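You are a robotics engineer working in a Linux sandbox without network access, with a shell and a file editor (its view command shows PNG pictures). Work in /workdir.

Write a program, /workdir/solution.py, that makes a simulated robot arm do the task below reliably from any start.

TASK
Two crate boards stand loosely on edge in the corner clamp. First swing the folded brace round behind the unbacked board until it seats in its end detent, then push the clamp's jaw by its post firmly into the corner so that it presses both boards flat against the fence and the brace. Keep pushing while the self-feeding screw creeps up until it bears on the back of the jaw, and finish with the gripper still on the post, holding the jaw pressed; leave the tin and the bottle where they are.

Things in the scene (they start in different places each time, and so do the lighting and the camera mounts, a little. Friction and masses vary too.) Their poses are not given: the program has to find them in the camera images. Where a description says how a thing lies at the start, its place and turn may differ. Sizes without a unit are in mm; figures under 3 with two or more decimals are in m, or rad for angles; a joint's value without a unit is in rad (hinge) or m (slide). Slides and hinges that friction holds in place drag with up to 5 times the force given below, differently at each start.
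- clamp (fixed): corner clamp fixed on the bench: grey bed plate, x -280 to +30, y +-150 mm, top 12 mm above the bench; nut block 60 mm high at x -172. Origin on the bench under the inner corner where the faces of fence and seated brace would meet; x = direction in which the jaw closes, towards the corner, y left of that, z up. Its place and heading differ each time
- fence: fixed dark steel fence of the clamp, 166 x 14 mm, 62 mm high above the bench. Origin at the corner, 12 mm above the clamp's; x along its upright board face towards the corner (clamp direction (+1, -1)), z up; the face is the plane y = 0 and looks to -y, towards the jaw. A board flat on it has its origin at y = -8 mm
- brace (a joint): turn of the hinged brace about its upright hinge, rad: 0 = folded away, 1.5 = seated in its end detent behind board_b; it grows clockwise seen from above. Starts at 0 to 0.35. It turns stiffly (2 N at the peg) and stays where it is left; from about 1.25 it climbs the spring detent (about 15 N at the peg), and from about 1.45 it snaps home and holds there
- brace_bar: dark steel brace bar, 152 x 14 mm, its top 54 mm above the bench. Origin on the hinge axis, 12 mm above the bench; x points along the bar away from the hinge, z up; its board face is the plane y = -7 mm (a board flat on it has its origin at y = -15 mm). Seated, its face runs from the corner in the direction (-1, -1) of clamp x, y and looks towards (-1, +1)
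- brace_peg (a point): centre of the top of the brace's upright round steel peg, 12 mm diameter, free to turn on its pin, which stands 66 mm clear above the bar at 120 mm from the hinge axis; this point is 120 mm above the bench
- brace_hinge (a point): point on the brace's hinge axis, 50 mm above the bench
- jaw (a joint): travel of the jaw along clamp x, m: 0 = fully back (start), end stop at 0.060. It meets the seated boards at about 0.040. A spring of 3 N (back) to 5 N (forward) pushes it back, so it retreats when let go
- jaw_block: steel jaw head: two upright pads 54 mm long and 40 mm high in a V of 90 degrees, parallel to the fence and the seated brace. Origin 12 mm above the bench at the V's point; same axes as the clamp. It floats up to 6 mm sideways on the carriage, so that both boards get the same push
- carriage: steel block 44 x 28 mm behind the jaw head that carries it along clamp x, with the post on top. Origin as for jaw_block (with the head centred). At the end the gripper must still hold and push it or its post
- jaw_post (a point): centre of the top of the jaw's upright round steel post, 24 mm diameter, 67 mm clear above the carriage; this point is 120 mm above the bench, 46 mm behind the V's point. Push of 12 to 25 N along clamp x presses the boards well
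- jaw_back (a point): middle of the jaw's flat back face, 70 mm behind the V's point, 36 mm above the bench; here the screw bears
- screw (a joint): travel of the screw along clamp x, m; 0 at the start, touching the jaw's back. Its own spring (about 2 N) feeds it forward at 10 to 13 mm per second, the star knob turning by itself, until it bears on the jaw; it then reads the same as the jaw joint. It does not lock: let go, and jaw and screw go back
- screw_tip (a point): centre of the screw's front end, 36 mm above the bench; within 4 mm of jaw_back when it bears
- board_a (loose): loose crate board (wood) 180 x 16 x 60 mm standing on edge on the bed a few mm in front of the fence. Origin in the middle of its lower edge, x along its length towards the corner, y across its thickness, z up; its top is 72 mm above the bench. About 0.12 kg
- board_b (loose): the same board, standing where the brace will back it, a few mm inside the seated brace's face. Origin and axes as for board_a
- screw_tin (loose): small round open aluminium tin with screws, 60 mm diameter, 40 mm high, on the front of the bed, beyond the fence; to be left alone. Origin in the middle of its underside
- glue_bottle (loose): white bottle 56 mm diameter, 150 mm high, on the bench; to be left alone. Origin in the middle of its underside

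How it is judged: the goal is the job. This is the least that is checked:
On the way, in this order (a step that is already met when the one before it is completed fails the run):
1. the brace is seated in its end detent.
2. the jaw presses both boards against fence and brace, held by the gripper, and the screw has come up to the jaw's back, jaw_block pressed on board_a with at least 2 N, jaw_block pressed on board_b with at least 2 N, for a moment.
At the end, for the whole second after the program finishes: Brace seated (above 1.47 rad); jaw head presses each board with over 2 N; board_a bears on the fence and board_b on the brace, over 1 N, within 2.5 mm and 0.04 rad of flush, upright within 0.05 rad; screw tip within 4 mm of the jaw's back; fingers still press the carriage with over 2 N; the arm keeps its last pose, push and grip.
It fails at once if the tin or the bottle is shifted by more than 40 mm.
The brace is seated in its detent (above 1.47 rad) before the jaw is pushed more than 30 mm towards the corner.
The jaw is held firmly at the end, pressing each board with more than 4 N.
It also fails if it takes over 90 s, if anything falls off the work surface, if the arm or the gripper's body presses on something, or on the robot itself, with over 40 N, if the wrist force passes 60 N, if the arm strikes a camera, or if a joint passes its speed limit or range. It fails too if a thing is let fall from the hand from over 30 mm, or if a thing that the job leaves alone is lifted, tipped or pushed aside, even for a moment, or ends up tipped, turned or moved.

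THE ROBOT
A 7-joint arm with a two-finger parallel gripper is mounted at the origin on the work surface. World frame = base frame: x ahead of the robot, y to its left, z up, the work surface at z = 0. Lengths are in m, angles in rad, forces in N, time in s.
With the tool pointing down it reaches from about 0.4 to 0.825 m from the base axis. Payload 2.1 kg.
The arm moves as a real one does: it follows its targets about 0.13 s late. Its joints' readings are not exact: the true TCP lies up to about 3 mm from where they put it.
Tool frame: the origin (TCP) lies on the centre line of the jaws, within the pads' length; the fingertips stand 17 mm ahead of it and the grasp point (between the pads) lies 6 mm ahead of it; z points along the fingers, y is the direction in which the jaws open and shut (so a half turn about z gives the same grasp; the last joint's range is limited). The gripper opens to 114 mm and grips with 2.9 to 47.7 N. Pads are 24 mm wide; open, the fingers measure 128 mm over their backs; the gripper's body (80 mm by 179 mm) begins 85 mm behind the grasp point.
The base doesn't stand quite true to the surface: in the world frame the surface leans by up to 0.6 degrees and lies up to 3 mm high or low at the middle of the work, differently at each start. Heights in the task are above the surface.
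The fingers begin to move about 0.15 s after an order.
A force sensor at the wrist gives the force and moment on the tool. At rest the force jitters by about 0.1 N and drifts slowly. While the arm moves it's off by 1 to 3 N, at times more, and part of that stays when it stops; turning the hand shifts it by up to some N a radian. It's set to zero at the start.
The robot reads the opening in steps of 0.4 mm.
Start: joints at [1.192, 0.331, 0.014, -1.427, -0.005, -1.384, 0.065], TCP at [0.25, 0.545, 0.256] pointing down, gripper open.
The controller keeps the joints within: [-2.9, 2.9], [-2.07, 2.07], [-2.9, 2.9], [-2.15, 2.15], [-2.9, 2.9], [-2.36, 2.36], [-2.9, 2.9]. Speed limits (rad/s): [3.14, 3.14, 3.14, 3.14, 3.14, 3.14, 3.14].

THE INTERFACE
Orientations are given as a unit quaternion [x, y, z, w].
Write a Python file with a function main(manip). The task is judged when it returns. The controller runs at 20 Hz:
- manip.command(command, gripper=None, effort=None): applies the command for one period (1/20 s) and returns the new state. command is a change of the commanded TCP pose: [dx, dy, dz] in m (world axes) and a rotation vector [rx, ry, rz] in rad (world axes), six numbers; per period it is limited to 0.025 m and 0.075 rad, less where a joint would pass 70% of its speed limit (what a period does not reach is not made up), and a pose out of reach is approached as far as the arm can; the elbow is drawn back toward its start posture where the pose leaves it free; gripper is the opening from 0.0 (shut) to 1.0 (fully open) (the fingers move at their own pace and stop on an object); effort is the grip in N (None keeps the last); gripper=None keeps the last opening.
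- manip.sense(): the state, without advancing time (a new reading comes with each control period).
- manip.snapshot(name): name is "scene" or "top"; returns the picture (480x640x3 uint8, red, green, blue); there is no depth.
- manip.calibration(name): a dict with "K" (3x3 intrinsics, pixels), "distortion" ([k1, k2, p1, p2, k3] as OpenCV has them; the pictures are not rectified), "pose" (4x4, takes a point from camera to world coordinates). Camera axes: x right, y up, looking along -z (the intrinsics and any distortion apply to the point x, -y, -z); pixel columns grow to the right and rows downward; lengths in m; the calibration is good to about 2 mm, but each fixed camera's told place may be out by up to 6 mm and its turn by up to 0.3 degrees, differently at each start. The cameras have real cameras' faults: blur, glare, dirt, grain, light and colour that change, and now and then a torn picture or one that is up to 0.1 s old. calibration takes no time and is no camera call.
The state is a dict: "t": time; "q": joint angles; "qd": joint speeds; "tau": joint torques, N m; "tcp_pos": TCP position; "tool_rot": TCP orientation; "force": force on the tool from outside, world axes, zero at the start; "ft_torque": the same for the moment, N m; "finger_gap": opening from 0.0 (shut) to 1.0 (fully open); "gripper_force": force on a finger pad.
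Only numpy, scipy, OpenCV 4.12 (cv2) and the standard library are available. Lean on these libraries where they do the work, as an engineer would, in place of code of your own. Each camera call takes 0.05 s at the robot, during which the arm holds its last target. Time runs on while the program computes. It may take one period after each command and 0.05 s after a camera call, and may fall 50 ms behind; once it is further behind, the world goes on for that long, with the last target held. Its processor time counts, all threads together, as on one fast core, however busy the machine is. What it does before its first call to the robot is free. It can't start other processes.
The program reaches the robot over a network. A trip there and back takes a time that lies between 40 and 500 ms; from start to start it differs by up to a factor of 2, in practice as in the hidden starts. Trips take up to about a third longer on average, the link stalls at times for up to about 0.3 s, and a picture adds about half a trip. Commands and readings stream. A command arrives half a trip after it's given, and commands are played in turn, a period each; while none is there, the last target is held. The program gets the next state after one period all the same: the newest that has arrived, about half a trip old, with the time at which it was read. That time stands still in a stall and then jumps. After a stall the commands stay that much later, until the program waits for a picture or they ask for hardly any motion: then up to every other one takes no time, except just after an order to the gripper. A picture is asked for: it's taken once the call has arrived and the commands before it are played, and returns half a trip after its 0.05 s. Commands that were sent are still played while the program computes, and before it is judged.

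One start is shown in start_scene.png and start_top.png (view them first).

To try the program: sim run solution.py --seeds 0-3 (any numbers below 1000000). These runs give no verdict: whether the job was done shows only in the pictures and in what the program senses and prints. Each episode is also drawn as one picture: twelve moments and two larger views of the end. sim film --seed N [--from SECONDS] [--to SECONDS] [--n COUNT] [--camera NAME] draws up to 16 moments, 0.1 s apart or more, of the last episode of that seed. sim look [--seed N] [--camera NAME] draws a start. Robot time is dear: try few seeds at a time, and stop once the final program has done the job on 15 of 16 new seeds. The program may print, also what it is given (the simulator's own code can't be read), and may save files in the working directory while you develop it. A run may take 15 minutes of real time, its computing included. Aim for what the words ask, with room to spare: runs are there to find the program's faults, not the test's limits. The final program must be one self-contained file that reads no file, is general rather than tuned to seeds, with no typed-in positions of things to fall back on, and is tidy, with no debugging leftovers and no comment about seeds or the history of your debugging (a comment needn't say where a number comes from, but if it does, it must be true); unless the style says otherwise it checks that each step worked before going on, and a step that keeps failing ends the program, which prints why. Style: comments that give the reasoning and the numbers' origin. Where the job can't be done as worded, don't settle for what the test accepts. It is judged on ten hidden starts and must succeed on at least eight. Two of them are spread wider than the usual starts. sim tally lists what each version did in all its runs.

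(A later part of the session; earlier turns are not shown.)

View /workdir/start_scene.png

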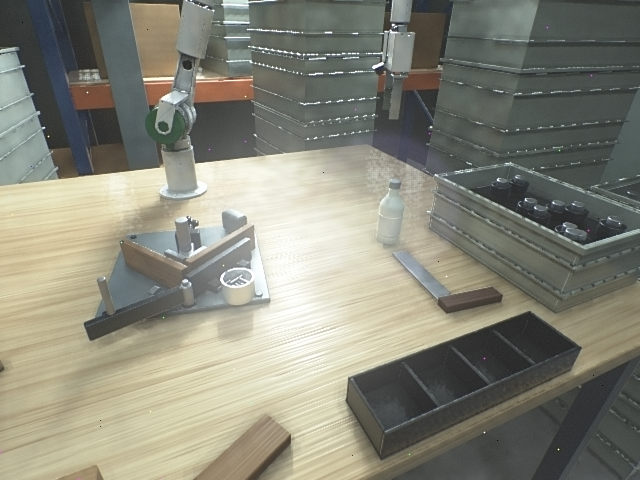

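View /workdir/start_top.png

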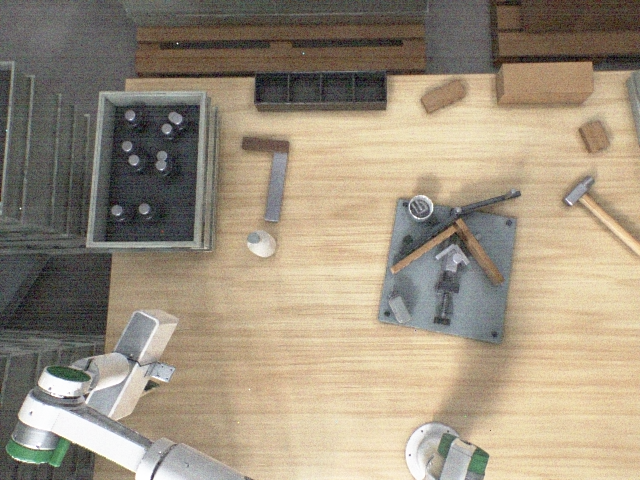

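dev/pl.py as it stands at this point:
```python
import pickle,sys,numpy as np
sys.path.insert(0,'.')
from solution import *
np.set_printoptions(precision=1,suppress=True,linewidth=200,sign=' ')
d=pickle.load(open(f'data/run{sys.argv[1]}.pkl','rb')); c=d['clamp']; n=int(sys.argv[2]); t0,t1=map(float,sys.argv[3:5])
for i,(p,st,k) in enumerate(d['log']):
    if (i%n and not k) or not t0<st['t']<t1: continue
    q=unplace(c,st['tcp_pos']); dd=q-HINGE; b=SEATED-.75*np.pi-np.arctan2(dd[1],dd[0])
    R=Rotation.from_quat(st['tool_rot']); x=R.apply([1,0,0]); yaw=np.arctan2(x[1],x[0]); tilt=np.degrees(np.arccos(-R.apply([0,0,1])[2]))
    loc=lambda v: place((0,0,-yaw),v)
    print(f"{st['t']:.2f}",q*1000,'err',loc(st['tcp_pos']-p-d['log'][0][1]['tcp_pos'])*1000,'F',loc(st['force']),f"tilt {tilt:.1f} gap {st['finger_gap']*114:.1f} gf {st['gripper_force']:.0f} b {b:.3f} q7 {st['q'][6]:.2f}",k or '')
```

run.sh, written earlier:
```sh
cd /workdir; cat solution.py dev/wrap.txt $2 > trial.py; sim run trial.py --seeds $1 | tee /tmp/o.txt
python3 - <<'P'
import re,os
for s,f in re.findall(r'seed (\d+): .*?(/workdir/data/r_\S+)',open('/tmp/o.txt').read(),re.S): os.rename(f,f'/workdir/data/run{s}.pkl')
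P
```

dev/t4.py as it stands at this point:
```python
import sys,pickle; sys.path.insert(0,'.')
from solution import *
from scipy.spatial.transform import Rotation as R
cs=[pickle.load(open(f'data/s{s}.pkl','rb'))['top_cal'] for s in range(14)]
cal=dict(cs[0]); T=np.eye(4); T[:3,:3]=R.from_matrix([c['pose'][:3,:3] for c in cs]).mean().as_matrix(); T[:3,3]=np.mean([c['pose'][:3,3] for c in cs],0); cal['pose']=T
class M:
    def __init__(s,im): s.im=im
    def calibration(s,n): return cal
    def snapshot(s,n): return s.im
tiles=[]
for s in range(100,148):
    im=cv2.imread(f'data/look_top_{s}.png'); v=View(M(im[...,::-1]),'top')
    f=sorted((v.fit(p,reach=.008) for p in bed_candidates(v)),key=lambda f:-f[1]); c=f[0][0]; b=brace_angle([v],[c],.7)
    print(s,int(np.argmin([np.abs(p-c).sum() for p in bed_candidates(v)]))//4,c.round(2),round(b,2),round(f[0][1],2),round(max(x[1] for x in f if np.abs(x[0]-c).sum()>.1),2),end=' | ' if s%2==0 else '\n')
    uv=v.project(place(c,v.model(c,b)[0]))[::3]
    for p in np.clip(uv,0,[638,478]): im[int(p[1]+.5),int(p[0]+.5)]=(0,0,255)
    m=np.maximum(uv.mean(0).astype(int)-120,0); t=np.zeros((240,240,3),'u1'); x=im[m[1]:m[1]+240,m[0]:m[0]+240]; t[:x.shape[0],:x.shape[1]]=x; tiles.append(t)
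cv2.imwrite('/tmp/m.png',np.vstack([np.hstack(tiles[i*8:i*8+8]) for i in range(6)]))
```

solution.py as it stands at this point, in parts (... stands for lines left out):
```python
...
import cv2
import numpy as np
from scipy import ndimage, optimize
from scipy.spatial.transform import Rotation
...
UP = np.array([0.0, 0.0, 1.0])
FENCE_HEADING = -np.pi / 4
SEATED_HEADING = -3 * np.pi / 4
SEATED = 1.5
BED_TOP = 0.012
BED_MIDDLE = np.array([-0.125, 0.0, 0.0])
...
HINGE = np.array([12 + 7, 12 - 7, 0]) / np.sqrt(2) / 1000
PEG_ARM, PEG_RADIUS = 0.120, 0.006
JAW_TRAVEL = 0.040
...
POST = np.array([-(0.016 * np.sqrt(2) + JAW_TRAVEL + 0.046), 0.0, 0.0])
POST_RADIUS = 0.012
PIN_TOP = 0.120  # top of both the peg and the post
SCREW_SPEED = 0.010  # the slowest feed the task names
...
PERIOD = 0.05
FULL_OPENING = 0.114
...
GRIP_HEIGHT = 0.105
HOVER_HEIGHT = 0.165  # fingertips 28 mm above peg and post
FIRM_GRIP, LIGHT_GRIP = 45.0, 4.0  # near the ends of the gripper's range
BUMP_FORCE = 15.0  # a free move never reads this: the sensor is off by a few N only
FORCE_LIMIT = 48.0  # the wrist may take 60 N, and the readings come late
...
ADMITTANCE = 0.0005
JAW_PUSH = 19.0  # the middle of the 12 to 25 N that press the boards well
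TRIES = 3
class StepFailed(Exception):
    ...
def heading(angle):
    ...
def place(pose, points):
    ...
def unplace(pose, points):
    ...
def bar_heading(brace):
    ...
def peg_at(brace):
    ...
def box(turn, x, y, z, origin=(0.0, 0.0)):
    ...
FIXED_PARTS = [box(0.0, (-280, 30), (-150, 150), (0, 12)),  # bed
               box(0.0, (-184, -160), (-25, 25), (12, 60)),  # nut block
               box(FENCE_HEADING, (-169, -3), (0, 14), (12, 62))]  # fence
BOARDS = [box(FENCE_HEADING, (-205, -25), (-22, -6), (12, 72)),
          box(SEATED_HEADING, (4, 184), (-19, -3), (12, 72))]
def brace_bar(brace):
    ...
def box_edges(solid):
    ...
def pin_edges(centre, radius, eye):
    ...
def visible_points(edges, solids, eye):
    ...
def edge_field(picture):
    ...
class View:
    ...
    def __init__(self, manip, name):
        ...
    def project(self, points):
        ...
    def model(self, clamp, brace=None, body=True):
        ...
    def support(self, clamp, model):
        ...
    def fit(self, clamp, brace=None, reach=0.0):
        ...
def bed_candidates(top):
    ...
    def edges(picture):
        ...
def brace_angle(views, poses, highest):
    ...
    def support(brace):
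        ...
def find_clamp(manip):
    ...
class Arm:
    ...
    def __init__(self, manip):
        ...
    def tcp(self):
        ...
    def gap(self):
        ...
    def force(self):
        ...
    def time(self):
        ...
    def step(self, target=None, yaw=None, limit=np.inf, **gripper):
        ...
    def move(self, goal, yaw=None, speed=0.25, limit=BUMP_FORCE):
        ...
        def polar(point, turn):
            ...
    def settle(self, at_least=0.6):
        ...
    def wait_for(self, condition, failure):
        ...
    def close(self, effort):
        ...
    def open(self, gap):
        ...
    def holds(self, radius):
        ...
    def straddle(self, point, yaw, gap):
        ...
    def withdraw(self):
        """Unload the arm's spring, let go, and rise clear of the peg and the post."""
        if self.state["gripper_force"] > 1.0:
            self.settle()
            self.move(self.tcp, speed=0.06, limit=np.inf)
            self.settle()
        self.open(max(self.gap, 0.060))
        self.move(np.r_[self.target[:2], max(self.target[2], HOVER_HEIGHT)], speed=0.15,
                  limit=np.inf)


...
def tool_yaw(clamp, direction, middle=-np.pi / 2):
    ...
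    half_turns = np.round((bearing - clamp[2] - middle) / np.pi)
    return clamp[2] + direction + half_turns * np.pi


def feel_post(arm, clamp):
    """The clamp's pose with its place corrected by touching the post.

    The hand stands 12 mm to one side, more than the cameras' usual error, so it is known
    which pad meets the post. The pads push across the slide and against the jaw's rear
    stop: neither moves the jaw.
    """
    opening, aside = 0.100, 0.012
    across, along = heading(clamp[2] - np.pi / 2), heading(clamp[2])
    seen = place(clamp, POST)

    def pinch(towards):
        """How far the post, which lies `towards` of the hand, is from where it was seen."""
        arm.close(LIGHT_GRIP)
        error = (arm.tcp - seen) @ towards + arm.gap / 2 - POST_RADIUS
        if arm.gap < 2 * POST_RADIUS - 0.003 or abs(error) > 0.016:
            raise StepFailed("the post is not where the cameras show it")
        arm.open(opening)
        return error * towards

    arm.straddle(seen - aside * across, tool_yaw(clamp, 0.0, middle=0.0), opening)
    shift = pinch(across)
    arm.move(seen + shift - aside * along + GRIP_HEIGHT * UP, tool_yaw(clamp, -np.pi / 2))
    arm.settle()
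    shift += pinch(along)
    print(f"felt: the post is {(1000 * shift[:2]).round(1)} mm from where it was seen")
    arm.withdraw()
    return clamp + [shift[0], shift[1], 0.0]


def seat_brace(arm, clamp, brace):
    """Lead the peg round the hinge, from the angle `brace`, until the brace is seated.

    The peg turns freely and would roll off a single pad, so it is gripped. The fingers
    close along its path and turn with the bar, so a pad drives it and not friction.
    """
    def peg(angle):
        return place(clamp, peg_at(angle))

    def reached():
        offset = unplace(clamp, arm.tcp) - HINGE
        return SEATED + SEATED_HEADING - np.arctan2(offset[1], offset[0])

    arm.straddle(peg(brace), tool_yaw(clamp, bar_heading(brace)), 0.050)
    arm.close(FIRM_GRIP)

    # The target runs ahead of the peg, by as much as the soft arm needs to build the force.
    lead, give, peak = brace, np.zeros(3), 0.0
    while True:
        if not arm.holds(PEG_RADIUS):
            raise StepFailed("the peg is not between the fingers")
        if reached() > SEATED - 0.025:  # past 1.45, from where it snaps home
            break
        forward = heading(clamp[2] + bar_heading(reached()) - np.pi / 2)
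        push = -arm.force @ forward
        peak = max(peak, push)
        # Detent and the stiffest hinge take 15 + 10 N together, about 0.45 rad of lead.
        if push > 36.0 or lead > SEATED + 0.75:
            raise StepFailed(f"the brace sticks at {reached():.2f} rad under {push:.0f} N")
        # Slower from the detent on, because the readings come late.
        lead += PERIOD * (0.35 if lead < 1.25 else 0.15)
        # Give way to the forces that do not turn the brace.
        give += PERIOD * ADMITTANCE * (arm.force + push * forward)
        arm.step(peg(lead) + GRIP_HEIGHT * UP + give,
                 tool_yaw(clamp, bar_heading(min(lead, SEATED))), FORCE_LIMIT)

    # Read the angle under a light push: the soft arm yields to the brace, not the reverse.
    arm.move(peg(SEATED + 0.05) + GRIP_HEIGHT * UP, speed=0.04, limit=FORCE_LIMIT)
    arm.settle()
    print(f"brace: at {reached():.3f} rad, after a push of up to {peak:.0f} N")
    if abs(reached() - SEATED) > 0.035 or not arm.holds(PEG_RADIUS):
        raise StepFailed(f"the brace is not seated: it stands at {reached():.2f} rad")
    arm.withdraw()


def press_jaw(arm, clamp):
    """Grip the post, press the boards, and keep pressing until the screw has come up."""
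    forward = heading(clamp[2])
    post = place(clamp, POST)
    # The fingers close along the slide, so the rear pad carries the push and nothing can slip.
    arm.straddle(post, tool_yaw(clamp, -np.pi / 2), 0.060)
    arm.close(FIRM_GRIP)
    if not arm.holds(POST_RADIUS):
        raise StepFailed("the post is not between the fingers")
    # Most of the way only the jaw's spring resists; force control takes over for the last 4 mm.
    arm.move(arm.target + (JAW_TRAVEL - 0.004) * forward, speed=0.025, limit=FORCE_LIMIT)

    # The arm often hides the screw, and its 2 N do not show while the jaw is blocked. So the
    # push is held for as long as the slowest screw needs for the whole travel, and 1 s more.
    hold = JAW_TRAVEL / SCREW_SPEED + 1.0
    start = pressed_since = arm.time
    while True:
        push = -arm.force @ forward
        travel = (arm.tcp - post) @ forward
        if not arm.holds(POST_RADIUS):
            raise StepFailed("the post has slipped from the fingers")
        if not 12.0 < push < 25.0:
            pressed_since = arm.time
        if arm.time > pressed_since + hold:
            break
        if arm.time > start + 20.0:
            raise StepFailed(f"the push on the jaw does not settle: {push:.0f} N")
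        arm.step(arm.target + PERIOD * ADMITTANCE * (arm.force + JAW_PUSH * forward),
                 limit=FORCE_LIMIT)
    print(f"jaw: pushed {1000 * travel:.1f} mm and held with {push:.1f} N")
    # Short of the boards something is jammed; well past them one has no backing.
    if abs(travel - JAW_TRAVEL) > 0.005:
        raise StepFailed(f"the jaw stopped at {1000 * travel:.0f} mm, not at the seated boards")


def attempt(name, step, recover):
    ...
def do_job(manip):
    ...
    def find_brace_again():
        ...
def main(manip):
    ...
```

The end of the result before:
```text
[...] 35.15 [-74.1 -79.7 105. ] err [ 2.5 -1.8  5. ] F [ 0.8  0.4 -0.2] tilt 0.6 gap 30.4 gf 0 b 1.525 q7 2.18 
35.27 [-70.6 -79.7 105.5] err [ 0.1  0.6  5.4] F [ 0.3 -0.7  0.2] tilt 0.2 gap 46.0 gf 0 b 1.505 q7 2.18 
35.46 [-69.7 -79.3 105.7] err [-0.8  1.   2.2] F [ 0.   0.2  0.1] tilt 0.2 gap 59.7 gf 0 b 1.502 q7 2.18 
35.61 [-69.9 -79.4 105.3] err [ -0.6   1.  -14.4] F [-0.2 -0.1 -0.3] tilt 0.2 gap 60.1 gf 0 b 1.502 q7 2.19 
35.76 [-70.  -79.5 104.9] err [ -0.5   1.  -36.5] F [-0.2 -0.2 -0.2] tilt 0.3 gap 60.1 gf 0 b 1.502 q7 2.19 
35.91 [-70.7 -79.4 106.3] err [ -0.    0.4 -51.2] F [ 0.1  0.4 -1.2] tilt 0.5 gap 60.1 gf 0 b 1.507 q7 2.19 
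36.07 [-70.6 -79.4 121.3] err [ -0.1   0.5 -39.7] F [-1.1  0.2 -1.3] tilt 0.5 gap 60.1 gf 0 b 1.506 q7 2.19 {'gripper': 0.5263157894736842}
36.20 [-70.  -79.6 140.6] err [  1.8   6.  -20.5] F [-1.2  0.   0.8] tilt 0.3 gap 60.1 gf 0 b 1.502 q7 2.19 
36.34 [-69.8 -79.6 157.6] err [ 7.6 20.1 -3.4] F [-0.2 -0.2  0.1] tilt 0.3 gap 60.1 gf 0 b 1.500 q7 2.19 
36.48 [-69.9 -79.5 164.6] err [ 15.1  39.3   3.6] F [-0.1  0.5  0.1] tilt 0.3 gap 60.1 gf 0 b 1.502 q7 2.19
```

```bash
cd /workdir; python3 - <<'E'
s=open('solution.py').read()
a=s.index("    def peg(angle):"); b=s.index("def press_jaw")
s=s[:a]+'''    give = np.zeros(3)

    def reached():
        offset = unplace(clamp, arm.tcp) - HINGE
        return SEATED + SEATED_HEADING - np.arctan2(offset[1], offset[0])

    def aim_at(angle):
        """One period with the target at `angle`; returns the push along the peg's path."""
        if not arm.holds(PEG_RADIUS):
            raise StepFailed("the peg is not between the fingers")
        forward = heading(clamp[2] + bar_heading(reached()) - np.pi / 2)
        push = -arm.force @ forward
        # Give way to the forces that do not turn the brace.
        give[:] += PERIOD * ADMITTANCE * (arm.force + push * forward)
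        arm.step(place(clamp, peg_at(angle)) + GRIP_HEIGHT * UP + give,
                 tool_yaw(clamp, bar_heading(min(angle, SEATED))), FORCE_LIMIT)
        return push

    arm.straddle(place(clamp, peg_at(brace)), tool_yaw(clamp, bar_heading(brace)), 0.050)
    arm.close(FIRM_GRIP)

    # The target runs ahead of the peg, by as much as the soft arm needs to build the force.
    lead, peak = brace, 0.0
    while reached() < SEATED - 0.025:  # until past 1.45, from where it snaps home
        # Slower from the detent on, because the readings come late.
        lead += PERIOD * (0.35 if lead < 1.25 else 0.15)
        peak = max(peak, aim_at(lead))
        # Detent and the stiffest hinge take 15 + 10 N together, about 0.45 rad of lead.
        if peak > 36.0 or lead > SEATED + 0.75:
            raise StepFailed(f"the brace sticks at {reached():.2f} rad under {peak:.0f} N")

    # Ease off over 2 s and keep a light push for 1 s. The soft arm then yields to the brace,
    # so the hand's place tells the brace's angle.
    for angle in np.interp(np.arange(0.0, 3.0, PERIOD), [0.0, 2.0], [lead, SEATED + 0.05]):
        aim_at(angle)
    print(f"brace: at {reached():.3f} rad, after a push of up to {peak:.0f} N")
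    if abs(reached() - SEATED) > 0.03:
        raise StepFailed(f"the brace is not seated: it stands at {reached():.2f} rad")
    arm.withdraw()


'''+s[b:]
s=s.replace('''        """Unload the arm's spring, let go, and rise clear of the peg and the post."""
        if self.state["gripper_force"] > 1.0:
            self.settle()
            self.move(self.tcp, speed=0.06, limit=np.inf)
''','''        """Let go and rise clear of the peg and the post."""
        if np.linalg.norm(self.tcp - self.target) > 0.020:
            # Unload the arm's spring first, or the hand would jump that far when it lets go.
            self.settle()
            self.move(self.tcp, speed=0.06, limit=np.inf)
''')
s=s.replace("The hand stands 12 mm to one side, more than the cameras' usual error, so it is known","The hand stands 16 mm to one side, more than the cameras' error, so that it is known")
s=s.replace("opening, aside = 0.100, 0.012","opening, aside = 0.110, 0.016").replace("abs(error) > 0.016:","abs(error) > 0.020:")
open('solution.py','w').write(s)
E
bash dev/run.sh 2005,2006 | grep -v drawn; python3 dev/pl.py 2005 4 29 37
```

```text
seed 2005: ran (54.76 s, 1.02 s of it while the program computed)
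  peaks (forces smoothed over 0.04 s; joint_speed as a share of its limit): {'wrist_N': 18.35, 'joint_speed': 0.39}
  printed:
    seen: clamp at [0.558 0.101 0.235], brace at -0.03 rad, cameras 5 mm apart, support [0.28 0.2 ]
    felt: the post is [-2.8 -1. ] mm from where it was seen
    brace: at 1.501 rad, after a push of up to 17 N
    jaw: pushed 40.5 mm and held with 18.7 N
    done after 51 s
    /workdir/data/r_1799218302171_26457.pkl
seed 2006: ran (52.26 s, 0.93 s of it while the program computed)
  peaks (forces smoothed over 0.04 s; joint_speed as a share of its limit): {'wrist_N': 20.55, 'joint_speed': 0.4}
  printed:
    seen: clamp at [ 0.612  0.105 -0.066], brace at 0.12 rad, cameras 7 mm apart, support [0.24 0.25]
    felt: the post is [-8.5  4.7] mm from where it was seen
    brace: at 1.506 rad, after a push of up to 19 N
    jaw: pushed 40.7 mm and held with 18.6 N
    done after 49 s
    /workdir/data/r_1799218299923_26458.pkl
2 run
29.16 [ -16.2 -110.7  103. ] err [-0.4 25.6  8.2] F [-1.4  5.4 -1.9] tilt 0.7 gap 11.4 gf 45 b 0.968 q7 1.63 
29.37 [ -24.5 -108.2  103. ] err [-0.4 25.2  8.3] F [-2.3  4.7 -0.8] tilt 0.7 gap 11.4 gf 45 b 1.042 q7 1.70 
29.57 [ -32.2 -105.2  102.9] err [-1.1 20.4  8.4] F [-2.   5.7 -0.7] tilt 0.7 gap 11.4 gf 45 b 1.112 q7 1.77 
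29.77 [ -39.6 -101.7  102.9] err [-1.5 15.7  8.5] F [-2.   4.8 -0.9] tilt 0.7 gap 11.4 gf 45 b 1.182 q7 1.85 
29.93 [-43.8 -99.4 102.9] err [-1.5 14.5  8.6] F [-1.1  5.6  0. ] tilt 0.6 gap 11.4 gf 45 b 1.222 q7 1.89 
30.17 [-47.2 -97.5 102.9] err [-1.4 14.1  8.6] F [-2.8  5.2 -0.7] tilt 0.7 gap 11.4 gf 45 b 1.255 q7 1.93 
30.35 [-48.2 -96.9 103. ] err [-1.3 16.6  8.8] F [-3.3  8.6 -2.7] tilt 1.0 gap 11.4 gf 45 b 1.265 q7 1.96 
30.56 [-49.  -96.4 103.1] err [-1.3 19.2  9.3] F [-4.9 11.8 -5.3] tilt 1.3 gap 11.4 gf 45 b 1.273 q7 2.00 
30.75 [-50.1 -95.7 103.1] err [-1.2 21.4 10.1] F [-4.8 14.6 -6.7] tilt 1.6 gap 11.4 gf 45 b 1.285 q7 2.03 
30.95 [-52.6 -94.  103.1] err [-0.9 22.1 10.8] F [-6.2 15.1 -7. ] tilt 1.6 gap 11.4 gf 45 b 1.310 q7 2.07 
31.16 [-54.9 -92.4 103.1] err [-0.7 22.9 11.4] F [-6.2 13.9 -5.7] tilt 1.7 gap 11.4 gf 45 b 1.333 q7 2.10 
31.36 [-57.1 -90.8 103. ] err [-0.4 23.8 11.9] F [-5.7 15.2 -3.9] tilt 1.8 gap 11.4 gf 45 b 1.357 q7 2.14 
31.56 [-59.2 -89.1 103. ] err [  0.1  24.8  12.3] F [-5.4 15.6 -2.5] tilt 1.9 gap 11.4 gf 46 b 1.380 q7 2.16 
31.75 [-61.3 -87.4 103. ] err [  1.   25.7  12.5] F [-5.1 15.5 -1.5] tilt 2.0 gap 11.4 gf 46 b 1.402 q7 2.17 
31.95 [-63.4 -85.6 103. ] err [  2.   26.6  12.6] F [-5.3 16.3 -0.6] tilt 2.1 gap 11.4 gf 46 b 1.426 q7 2.18 
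32.17 [-70.  -79.4 102.8] err [  3.1  20.2  12.2] F [-2.1  7.5  7.7] tilt 1.4 gap 11.4 gf 45 b 1.503 q7 2.19 
32.32 [-70.2 -79.4 102.9] err [  3.2  18.7  11.7] F [-4.  10.7  4.1] tilt 1.7 gap 11.4 gf 45 b 1.505 q7 2.19 
32.57 [-70.4 -79.1 103. ] err [  3.3  17.   11.6] F [-3.9 16.2 -0.8] tilt 2.1 gap 11.4 gf 46 b 1.507 q7 2.20 
32.77 [-70.4 -79.1 102.9] err [  3.4  15.6  11.8] F [-3.4 16.6 -0.9] tilt 2.1 gap 11.4 gf 46 b 1.507 q7 2.20 
32.97 [-70.4 -79.1 103. ] err [  3.6  14.3  11.9] F [-3.5 15.8 -1. ] tilt 2.1 gap 11.4 gf 46 b 1.507 q7 2.20 
33.12 [-70.4 -79.1 103. ] err [  3.8  12.9  12.1] F [-3.7 15.3 -2.6] tilt 2.0 gap 11.4 gf 46 b 1.507 q7 2.20 
33.35 [-70.3 -79.2 103. ] err [  4.   11.7  12.3] F [-3.3 13.2 -1.4] tilt 1.9 gap 11.4 gf 46 b 1.506 q7 2.20 
33.57 [-70.2 -79.3 102.9] err [  4.1  10.4  12.4] F [-2.4 11.4  1.1] tilt 1.7 gap 11.4 gf 45 b 1.505 q7 2.20 
33.75 [-70.1 -79.3 102.9] err [  4.2   9.1  12.2] F [-1.9  8.8  3.5] tilt 1.5 gap 11.4 gf 45 b 1.504 q7 2.20 
33.97 [-70.  -79.4 102.8] err [  4.2   7.9  11.7] F [-1.4  6.7  5.9] tilt 1.4 gap 11.4 gf 45 b 1.503 q7 2.20 
34.17 [-69.9 -79.5 102.8] err [  4.3   6.6  11.1] F [-0.5  4.8  7.6] tilt 1.2 gap 11.4 gf 45 b 1.502 q7 2.20 
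34.37 [-69.8 -79.5 102.8] err [  4.3   6.7  10.4] F [-0.2  3.9  7.9] tilt 1.1 gap 11.4 gf 45 b 1.501 q7 2.20 
34.54 [-69.8 -79.5 102.8] err [ 4.2  6.7  9.6] F [ 0.4  3.2  7.6] tilt 1.0 gap 11.4 gf 45 b 1.501 q7 2.19 
34.76 [-69.7 -79.5 102.9] err [ 4.1  6.8  9. ] F [ 0.1  3.4  6.7] tilt 0.9 gap 11.4 gf 45 b 1.501 q7 2.19 
34.96 [-69.7 -79.5 102.9] err [ 4.1  6.7  8.4] F [-0.1  3.5  5.8] tilt 0.9 gap 11.4 gf 45 b 1.501 q7 2.19 
35.15 [-69.7 -79.5 102.9] err [ 4.1  6.8  8. ] F [ 0.2  4.1  5.2] tilt 0.9 gap 11.4 gf 45 b 1.501 q7 2.20 {'gripper': 0.5263157894736842}
35.33 [-69.7 -79.4 102.9] err [ 4.   6.7  8. ] F [ 0.9  6.3  5. ] tilt 0.8 gap 11.4 gf 45 b 1.501 q7 2.20 
35.55 [-69.8 -79.4 102.9] err [ 4.   6.7  8. ] F [ 0.7  6.4  4.4] tilt 0.8 gap 11.4 gf 45 b 1.501 q7 2.20 
35.76 [-71.6 -73.  101.3] err [ 0.8  0.8  6.4] F [ 1.  -0.2 -0.1] tilt 0.2 gap 25.1 gf 0 b 1.553 q7 2.21 
35.97 [-70.6 -69.8  99.8] err [-2.1 -0.8  4.9] F [-0.2  0.6  0.3] tilt 0.3 gap 52.9 gf 0 b 1.568 q7 2.20 
36.12 [-70.5 -69.9  99.5] err [-2.1 -0.6 -7.8] F [ 0.2 -0.3 -0.5] tilt 0.3 gap 59.7 gf 0 b 1.566 q7 2.20 
36.34 [-70.6 -70.9  99.4] err [ -1.3   0.  -35.6] F [-0.1  0.  -0.1] tilt 0.3 gap 60.1 gf 0 b 1.561 q7 2.20 
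36.53 [-73.7 -71.7 100.6] err [  1.4  -1.6 -56.7] F [ 0.2  0.6 -0.6] tilt 0.7 gap 60.1 gf 0 b 1.573 q7 2.20 
36.72 [-73.5 -72.4 121.1] err [  1.7  -1.  -39.4] F [-0.3  0.4 -0.9] tilt 0.7 gap 60.1 gf 0 b 1.567 q7 2.20 {'gripper': 0.5263157894736842}
36.76 [-72.1 -72.6 127.4] err [  1.1   0.7 -33.1] F [ 0.1  1.4 -1.6] tilt 0.5 gap 60.1 gf 0 b 1.558 q7 2.20 
36.96 [-70.6 -72.7 154. ] err [ 4.9 13.9 -6.5] F [-1.8 -0.8  0.5] tilt 0.3 gap 60.1 gf 0 b 1.549 q7 2.21
```

```bash
cd /workdir; python3 - <<'E'
s=open('solution.py').read()
a=s.index('        """Let go and rise clear'); b=s.index("        self.move(np.r_[self.target[:2]")
s=s[:a]+'''        """Let go and rise clear of the peg and the post.

        The loaded arm would spring to its target on letting go, so the target is brought to
        the hand: beforehand from far off, and the rest of the way while the fingers open.
        """
        if np.linalg.norm(self.tcp - self.target) > 0.020:
            self.settle()
            self.move(self.tcp, speed=0.06, limit=np.inf)
            self.settle()
        gap = max(self.gap, 0.060)
        self.step(gripper=gap / FULL_OPENING)
        self.move(self.tcp, limit=np.inf)
        self.open(gap)
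'''+s[b:]
open('solution.py','w').write(s)
E
bash dev/run.sh 2005 | grep -v drawn; python3 dev/pl.py 2005 2 34.8 38; awk 'length>100' solution.py
```

```text
seed 2005: ran (55.68 s, 0.93 s of it while the program computed)
  peaks (forces smoothed over 0.04 s; joint_speed as a share of its limit): {'wrist_N': 18.71, 'joint_speed': 0.39}
  printed:
    seen: clamp at [0.558 0.101 0.235], brace at -0.03 rad, cameras 5 mm apart, support [0.28 0.2 ]
    felt: the post is [-2.8 -1. ] mm from where it was seen
    brace: at 1.501 rad, after a push of up to 16 N
    jaw: pushed 40.5 mm and held with 18.4 N
    done after 52 s
    /workdir/data/r_1799218381351_28194.pkl
1 run
34.88 [-69.9 -79.5 102.8] err [  4.6   6.7  10.1] F [-0.2  3.7  7.1] tilt 1.0 gap 11.4 gf 45 b 1.502 q7 2.20 
34.97 [-69.8 -79.5 102.8] err [ 4.6  6.7  9.7] F [-0.1  3.3  6.9] tilt 1.0 gap 11.4 gf 45 b 1.501 q7 2.20 
35.06 [-69.8 -79.5 102.9] err [ 4.6  6.7  9.4] F [ 0.1  3.2  6.1] tilt 0.9 gap 11.4 gf 45 b 1.501 q7 2.20 
35.16 [-69.8 -79.5 102.9] err [ 4.6  6.7  9.1] F [ 0.3  3.4  5.6] tilt 0.9 gap 11.4 gf 45 b 1.501 q7 2.20 
35.23 [-69.8 -79.5 102.9] err [ 4.5  6.7  8.8] F [ 0.3  3.8  5.4] tilt 0.9 gap 11.4 gf 45 b 1.502 q7 2.20 
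35.33 [-69.8 -79.5 102.9] err [ 4.5  6.7  8.6] F [ 0.5  4.3  5.2] tilt 0.9 gap 11.4 gf 45 b 1.502 q7 2.20 
35.47 [-69.8 -79.5 102.8] err [ 4.5  6.7  8.3] F [ 0.5  4.8  5.9] tilt 0.8 gap 11.4 gf 45 b 1.502 q7 2.20 
35.56 [-69.8 -79.5 102.9] err [ 4.4  6.7  8.1] F [ 0.4  4.6  5.5] tilt 0.8 gap 11.4 gf 45 b 1.502 q7 2.20 {'gripper': 0.5263157894736842}
35.66 [-69.8 -79.5 102.8] err [ 3.6  5.6  7.4] F [ 0.3  4.9  5.5] tilt 0.8 gap 11.4 gf 45 b 1.501 q7 2.20 
35.77 [-69.8 -79.5 102.9] err [ 1.6  3.1  5.9] F [ 0.4  4.8  5.1] tilt 0.8 gap 11.4 gf 45 b 1.501 q7 2.20 
35.87 [-69.8 -79.5 102.9] err [-0.1  1.   4.7] F [ 0.3  5.5  4.9] tilt 0.8 gap 11.4 gf 45 b 1.502 q7 2.20 
35.98 [-69.8 -79.4 102.9] err [-0.4  0.7  4.5] F [ 0.9  6.1  5.4] tilt 0.8 gap 11.4 gf 45 b 1.502 q7 2.20 {'gripper': 0.5263157894736842}
36.07 [-70.6 -78.9 102.6] err [-0.2 -0.2  4.2] F [-0.9  3.3  1.9] tilt 0.6 gap 14.5 gf 1 b 1.509 q7 2.20 
36.12 [-72.2 -76.2 101.9] err [-1.  -3.3  3.5] F [ 1.2  1.2 -0.5] tilt 0.4 gap 20.9 gf 0 b 1.535 q7 2.20 
36.26 [-72.  -72.  101.2] err [-4.1 -6.1  2.8] F [-0.7 -0.2 -0.3] tilt 0.5 gap 38.4 gf 0 b 1.562 q7 2.19 
36.34 [-71.2 -75.7 101.9] err [-2.  -3.   3.5] F [-0.  -0.1 -0.1] tilt 0.4 gap 49.5 gf 0 b 1.533 q7 2.19 
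36.45 [-70.3 -77.7 102.4] err [-1.3 -0.9  3.2] F [-0.3  0.3 -0.1] tilt 0.3 gap 58.6 gf 0 b 1.515 q7 2.19 
36.54 [-70.  -77.8 102.5] err [-1.4 -0.6 -2.6] F [-0.3  0.3 -0.1] tilt 0.3 gap 59.7 gf 0 b 1.513 q7 2.19 
36.66 [-69.7 -77.8 102.7] err [ -1.6  -0.4 -13.3] F [-1.   0.  -0.3] tilt 0.3 gap 60.1 gf 0 b 1.511 q7 2.19 
36.76 [-69.9 -78.8 102.8] err [ -0.8   0.2 -26.7] F [-0.   0.2 -0.4] tilt 0.3 gap 60.1 gf 0 b 1.506 q7 2.19 
36.88 [-70.1 -79.7 102.9] err [  0.    0.6 -40. ] F [-0.   0.3 -0.4] tilt 0.4 gap 60.1 gf 0 b 1.502 q7 2.19 
36.98 [-70.7 -79.6 104.8] err [  0.4   0.2 -48.9] F [-0.5 -0.2 -1.1] tilt 0.5 gap 60.1 gf 0 b 1.506 q7 2.19 
37.06 [-70.6 -79.6 111.2] err [  0.3   0.3 -48.6] F [-0.   0.2 -0.5] tilt 0.5 gap 60.1 gf 0 b 1.505 q7 2.19 
37.17 [-70.  -79.6 125.5] err [ -0.1   0.7 -35. ] F [-0.4 -1.6 -1.6] tilt 0.4 gap 60.1 gf 0 b 1.502 q7 2.19 {'gripper': 0.5263157894736842}
37.27 [-69.6 -79.6 139.5] err [  0.6   3.3 -21.1] F [-0.7 -0.   0.3] tilt 0.3 gap 60.1 gf 0 b 1.499 q7 2.19 
37.38 [-69.4 -79.6 152. ] err [ 3.4  9.9 -8.5] F [-1.2  0.3  1.5] tilt 0.3 gap 60.1 gf 0 b 1.498 q7 2.19 
37.46 [-69.4 -79.6 159.6] err [ 7.6 20.1 -0.9] F [-0.2  0.   0.3] tilt 0.3 gap 60.1 gf 0 b 1.498 q7 2.19 
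37.57 [-69.5 -79.5 164.2] err [ 12.5  32.5   3.6] F [ 0.3  0.5 -0.1] tilt 0.3 gap 60.1 gf 0 b 1.499 q7 2.19 
37.67 [-69.9 -78.9 165.2] err [ 17.6  45.5   4.6] F [-0.3  0.1 -0.5] tilt 0.3 gap 60.1 gf 0 b 1.505 q7 2.19 
37.77 [-70.3 -77.3 166.7] err [ 23.   56.6   6.1] F [ 0.6  1.  -0.3] tilt 0.2 gap 60.1 gf 0 b 1.518 q7 2.16 
37.87 [-73.4 -69.8 166.8] err [ 27.6  58.8   6.2] F [ 0.6  0.6 -0.7] tilt 0.2 gap 60.1 gf 0 b 1.584 q7 2.10 
37.98 [-78.3 -57.9 166.8] err [ 30.5  52.6   6.3] F [ 1.5 -1.1  0. ] tilt 0.2 gap 60.1 gf 0 b 1.695 q7 2.02
```

```bash
cd /workdir; md5sum solution.py; sim run solution.py --seeds 3000-3015 > /tmp/f2.txt; grep -v -e drawn -e printed /tmp/f2.txt | sed 's/(forces smoothed.*limit)//'
python3 - <<'E'
import re,cv2,numpy as np
fs=re.findall(r'seed (\d+) drawn, picture: (\S+)',open('/tmp/f2.txt').read())
T=[]
for s,f in fs:
    im=cv2.imread(f); t=im[675+150:675+400,600+30:600+440].copy(); t=cv2.resize(t,None,fx=1.2,fy=1.2,interpolation=cv2.INTER_CUBIC); cv2.putText(t,s,(5,20),0,.7,(0,0,255),2); T.append(t)
cv2.imwrite('/tmp/m.png',np.vstack([np.hstack(T[i*4:i*4+4]) for i in range(4)]))
E
```

View /tmp/m.png

```text
35cb5cf67680e8ca50ec02b29b6fca76  solution.py
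seed 3000: ran (51.03 s, 0.95 s of it while the program computed)
  peaks : {'wrist_N': 19.11, 'joint_speed': 0.39}
    seen: clamp at [ 0.593 -0.109 -0.175], brace at 0.10 rad, cameras 7 mm apart, support [0.23 0.27]
    felt: the post is [-3.1 -3.4] mm from where it was seen
    brace: at 1.504 rad, after a push of up to 13 N
    jaw: pushed 40.4 mm and held with 18.7 N
    done after 49 s
seed 3001: ran (50.1 s, 0.87 s of it while the program computed)
  peaks : {'wrist_N': 18.42, 'joint_speed': 0.39}
    seen: clamp at [0.579 0.001 0.132], brace at 0.01 rad, cameras 6 mm apart, support [0.28 0.32]
    felt: the post is [5.4 2. ] mm from where it was seen
    brace: at 1.504 rad, after a push of up to 17 N
    jaw: pushed 40.4 mm and held with 18.3 N
    done after 49 s
seed 3002: ran (53.2 s, 0.88 s of it while the program computed)
  peaks : {'wrist_N': 19.98, 'joint_speed': 0.41}
    seen: clamp at [ 0.616 -0.026 -0.047], brace at 0.05 rad, cameras 6 mm apart, support [0.28 0.27]
    felt: the post is [4.4 0.5] mm from where it was seen
    brace: at 1.500 rad, after a push of up to 19 N
    jaw: pushed 40.5 mm and held with 18.8 N
    done after 52 s
seed 3003: ran (50.29 s, 0.92 s of it while the program computed)
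  peaks : {'wrist_N': 18.5, 'joint_speed': 0.39}
    seen: clamp at [0.558 0.028 0.144], brace at 0.22 rad, cameras 10 mm apart, support [0.25 0.27]
    felt: the post is [ 2.7 -1.9] mm from where it was seen
    brace: at 1.497 rad, after a push of up to 19 N
    jaw: pushed 40.3 mm and held with 18.5 N
    done after 49 s
seed 3004: ran (48.45 s, 0.92 s of it while the program computed)
  peaks : {'wrist_N': 18.83, 'joint_speed': 0.42}
    seen: clamp at [0.572 0.102 0.055], brace at 0.07 rad, cameras 12 mm apart, support [0.26 0.28]
    felt: the post is [ 5.2 -4. ] mm from where it was seen
    brace: at 1.500 rad, after a push of up to 17 N
    jaw: pushed 40.5 mm and held with 18.5 N
    done after 47 s
seed 3005: ran (50.83 s, 0.93 s of it while the program computed)
  peaks : {'wrist_N': 18.6, 'joint_speed': 0.4}
    seen: clamp at [0.578 0.155 0.139], brace at 0.29 rad, cameras 10 mm apart, support [0.24 0.27]
    felt: the post is [-4.1  6.7] mm from where it was seen
    brace: at 1.506 rad, after a push of up to 14 N
    jaw: pushed 40.4 mm and held with 18.5 N
    done after 49 s
seed 3006: ran (49.58 s, 0.83 s of it while the program computed)
  peaks : {'wrist_N': 19.16, 'joint_speed': 0.41}
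    seen: clamp at [ 0.57  -0.012 -0.246], brace at 0.02 rad, cameras 2 mm apart, support [0.28 0.29]
    felt: the post is [2.3 0.8] mm from where it was seen
    brace: at 1.502 rad, after a push of up to 14 N
    jaw: pushed 40.5 mm and held with 18.7 N
    done after 48 s
seed 3007: ran (50.96 s, 0.88 s of it while the program computed)
  peaks : {'wrist_N': 18.26, 'joint_speed': 0.4}
    seen: clamp at [ 0.593  0.182 -0.277], brace at 0.17 rad, cameras 8 mm apart, support [0.23 0.28]
    felt: the post is [ 1.  -0.8] mm from where it was seen
    brace: at 1.500 rad, after a push of up to 17 N
    jaw: pushed 40.7 mm and held with 18.6 N
    done after 49 s
seed 3008: ran (51.91 s, 0.92 s of it while the program computed)
  peaks : {'wrist_N': 20.87, 'joint_speed': 0.39}
    seen: clamp at [0.602 0.062 0.155], brace at 0.01 rad, cameras 12 mm apart, support [0.28 0.31]
    felt: the post is [-1.3 -0.2] mm from where it was seen
    brace: at 1.500 rad, after a push of up to 19 N
    jaw: pushed 40.4 mm and held with 18.7 N
    done after 50 s
seed 3009: ran (49.49 s, 0.9 s of it while the program computed)
  peaks : {'wrist_N': 18.35, 'joint_speed': 0.39}
    seen: clamp at [ 0.571 -0.136  0.092], brace at 0.29 rad, cameras 3 mm apart, support [0.21 0.29]
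    felt: the post is [7.4 5.3] mm from where it was seen
    brace: at 1.501 rad, after a push of up to 17 N
    jaw: pushed 40.4 mm and held with 18.3 N
    done after 48 s
seed 3010: ran (50.28 s, 0.98 s of it while the program computed)
  peaks : {'wrist_N': 20.64, 'joint_speed': 0.39}
    seen: clamp at [ 0.631  0.193 -0.08 ], brace at 0.24 rad, cameras 8 mm apart, support [0.28 0.29]
    felt: the post is [3.2 3.5] mm from where it was seen
    brace: at 1.503 rad, after a push of up to 22 N
    jaw: pushed 40.5 mm and held with 18.6 N
    done after 49 s
seed 3011: ran (49.89 s, 0.84 s of it while the program computed)
  peaks : {'wrist_N': 18.86, 'joint_speed': 0.39}
    seen: clamp at [ 0.557 -0.01   0.029], brace at 0.15 rad, cameras 5 mm apart, support [0.29 0.29]
    felt: the post is [6.  2.5] mm from where it was seen
    brace: at 1.501 rad, after a push of up to 16 N
    jaw: pushed 40.5 mm and held with 18.8 N
    done after 48 s
seed 3012: ran (50.23 s, 0.88 s of it while the program computed)
  peaks : {'wrist_N': 18.63, 'joint_speed': 0.41}
    seen: clamp at [ 0.569 -0.097 -0.228], brace at 0.19 rad, cameras 7 mm apart, support [0.27 0.32]
    felt: the post is [2.5 1.2] mm from where it was seen
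    brace: at 1.501 rad, after a push of up to 17 N
    jaw: pushed 40.4 mm and held with 18.9 N
    done after 49 s
seed 3013: ran (50.11 s, 0.89 s of it while the program computed)
  peaks : {'wrist_N': 19.45, 'joint_speed': 0.4}
    seen: clamp at [ 0.611  0.053 -0.197], brace at 0.20 rad, cameras 10 mm apart, support [0.26 0.3 ]
    felt: the post is [3.  1.4] mm from where it was seen
    brace: at 1.500 rad, after a push of up to 15 N
    jaw: pushed 40.4 mm and held with 19.0 N
    done after 49 s
seed 3014: ran (52.06 s, 0.92 s of it while the program computed)
  peaks : {'wrist_N': 18.6, 'joint_speed': 0.38}
    seen: clamp at [ 0.553 -0.16   0.12 ], brace at 0.28 rad, cameras 8 mm apart, support [0.22 0.27]
    felt: the post is [ 0.2 -6.3] mm from where it was seen
    brace: at 1.503 rad, after a push of up to 17 N
    jaw: pushed 40.6 mm and held with 18.5 N
    done after 50 s
seed 3015: ran (52.22 s, 0.92 s of it while the program computed)
  peaks : {'wrist_N': 20.47, 'joint_speed': 0.39}
    seen: clamp at [ 0.586 -0.11  -0.1  ], brace at 0.17 rad, cameras 12 mm apart, support [0.27 0.29]
    felt: the post is [ 5.3 -2.1] mm from where it was seen
    brace: at 1.500 rad, after a push of up to 19 N
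    jaw: pushed 40.3 mm and held with 18.5 N
    done after 51 s
16 run
```

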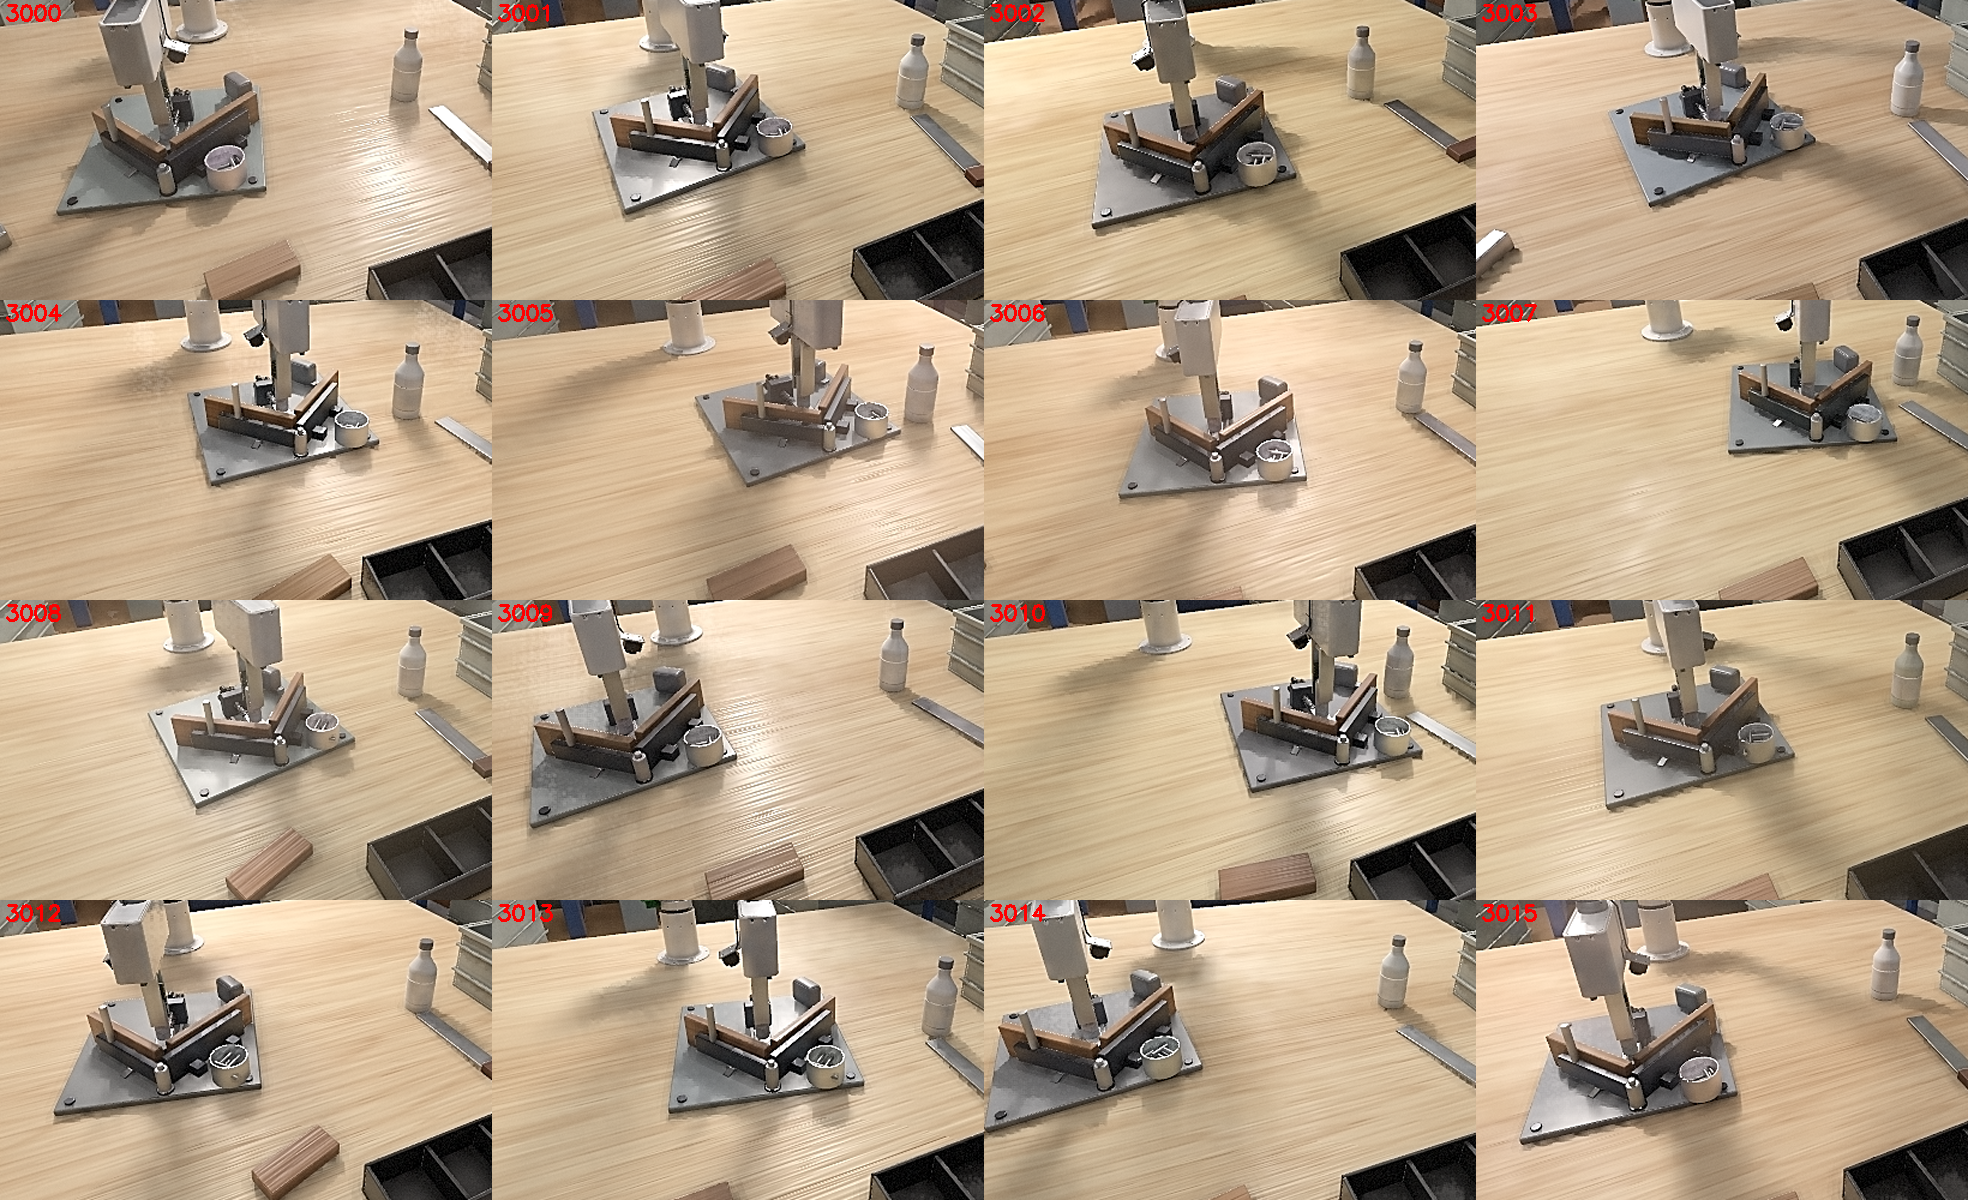

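```bash
cd /workdir; sim tally; md5sum solution.py; mv cap.py exp1.py trial.py dev/; rm -rf __pycache__; grep -n -i -E "seed|pickle|open\(" solution.py; ls
```

```text
version 1, cap.py: 2 runs, on seeds 0-1; peak wrist force 0 N, highest fall 0 mm, largest shift of a thing to be left alone 0 mm
version 2, cap.py: 12 runs, on seeds 2-13; peak wrist force 0 N, highest fall 0 mm, largest shift of a thing to be left alone 0 mm
version 3, exp1.py: 1 runs, on seeds 0; peak wrist force 35 N, highest fall 0 mm, largest shift of a thing to be left alone 0 mm
version 4, trial.py: 1 runs, on seeds 0; peak wrist force 21 N, highest fall 0 mm, largest shift of a thing to be left alone 0 mm
version 5, trial.py: 4 runs, on seeds 1,3,5,12; peak wrist force 20 N, highest fall 0 mm, largest shift of a thing to be left alone 0 mm
version 6, trial.py: 1 runs, on seeds 7; peak wrist force 19 N, highest fall 0 mm, largest shift of a thing to be left alone 0 mm
version 7, trial.py: 3 runs, on seeds 130,135,2005; peak wrist force 32 N, highest fall 0 mm, largest shift of a thing to be left alone 0 mm
version 8, solution.py: 8 runs, on seeds 2000-2007; peak wrist force 29 N, highest fall 0 mm, largest shift of a thing to be left alone 0 mm
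version 9, trial.py: 2 runs, on seeds 2005-2006; peak wrist force 21 N, highest fall 0 mm, largest shift of a thing to be left alone 0 mm
version 10, trial.py: 1 runs, on seeds 2005; peak wrist force 19 N, highest fall 0 mm, largest shift of a thing to be left alone 0 mm
version 11, solution.py as it stands: 16 runs, on seeds 3000-3015; peak wrist force 21 N, highest fall 0 mm, largest shift of a thing to be left alone 0 mm
35cb5cf67680e8ca50ec02b29b6fca76  solution.py
348:    def open(self, gap):
381:        self.open(gap)
417:        arm.open(opening)
data
dev
pics
solution.py
start_scene.png
start_top.png
```

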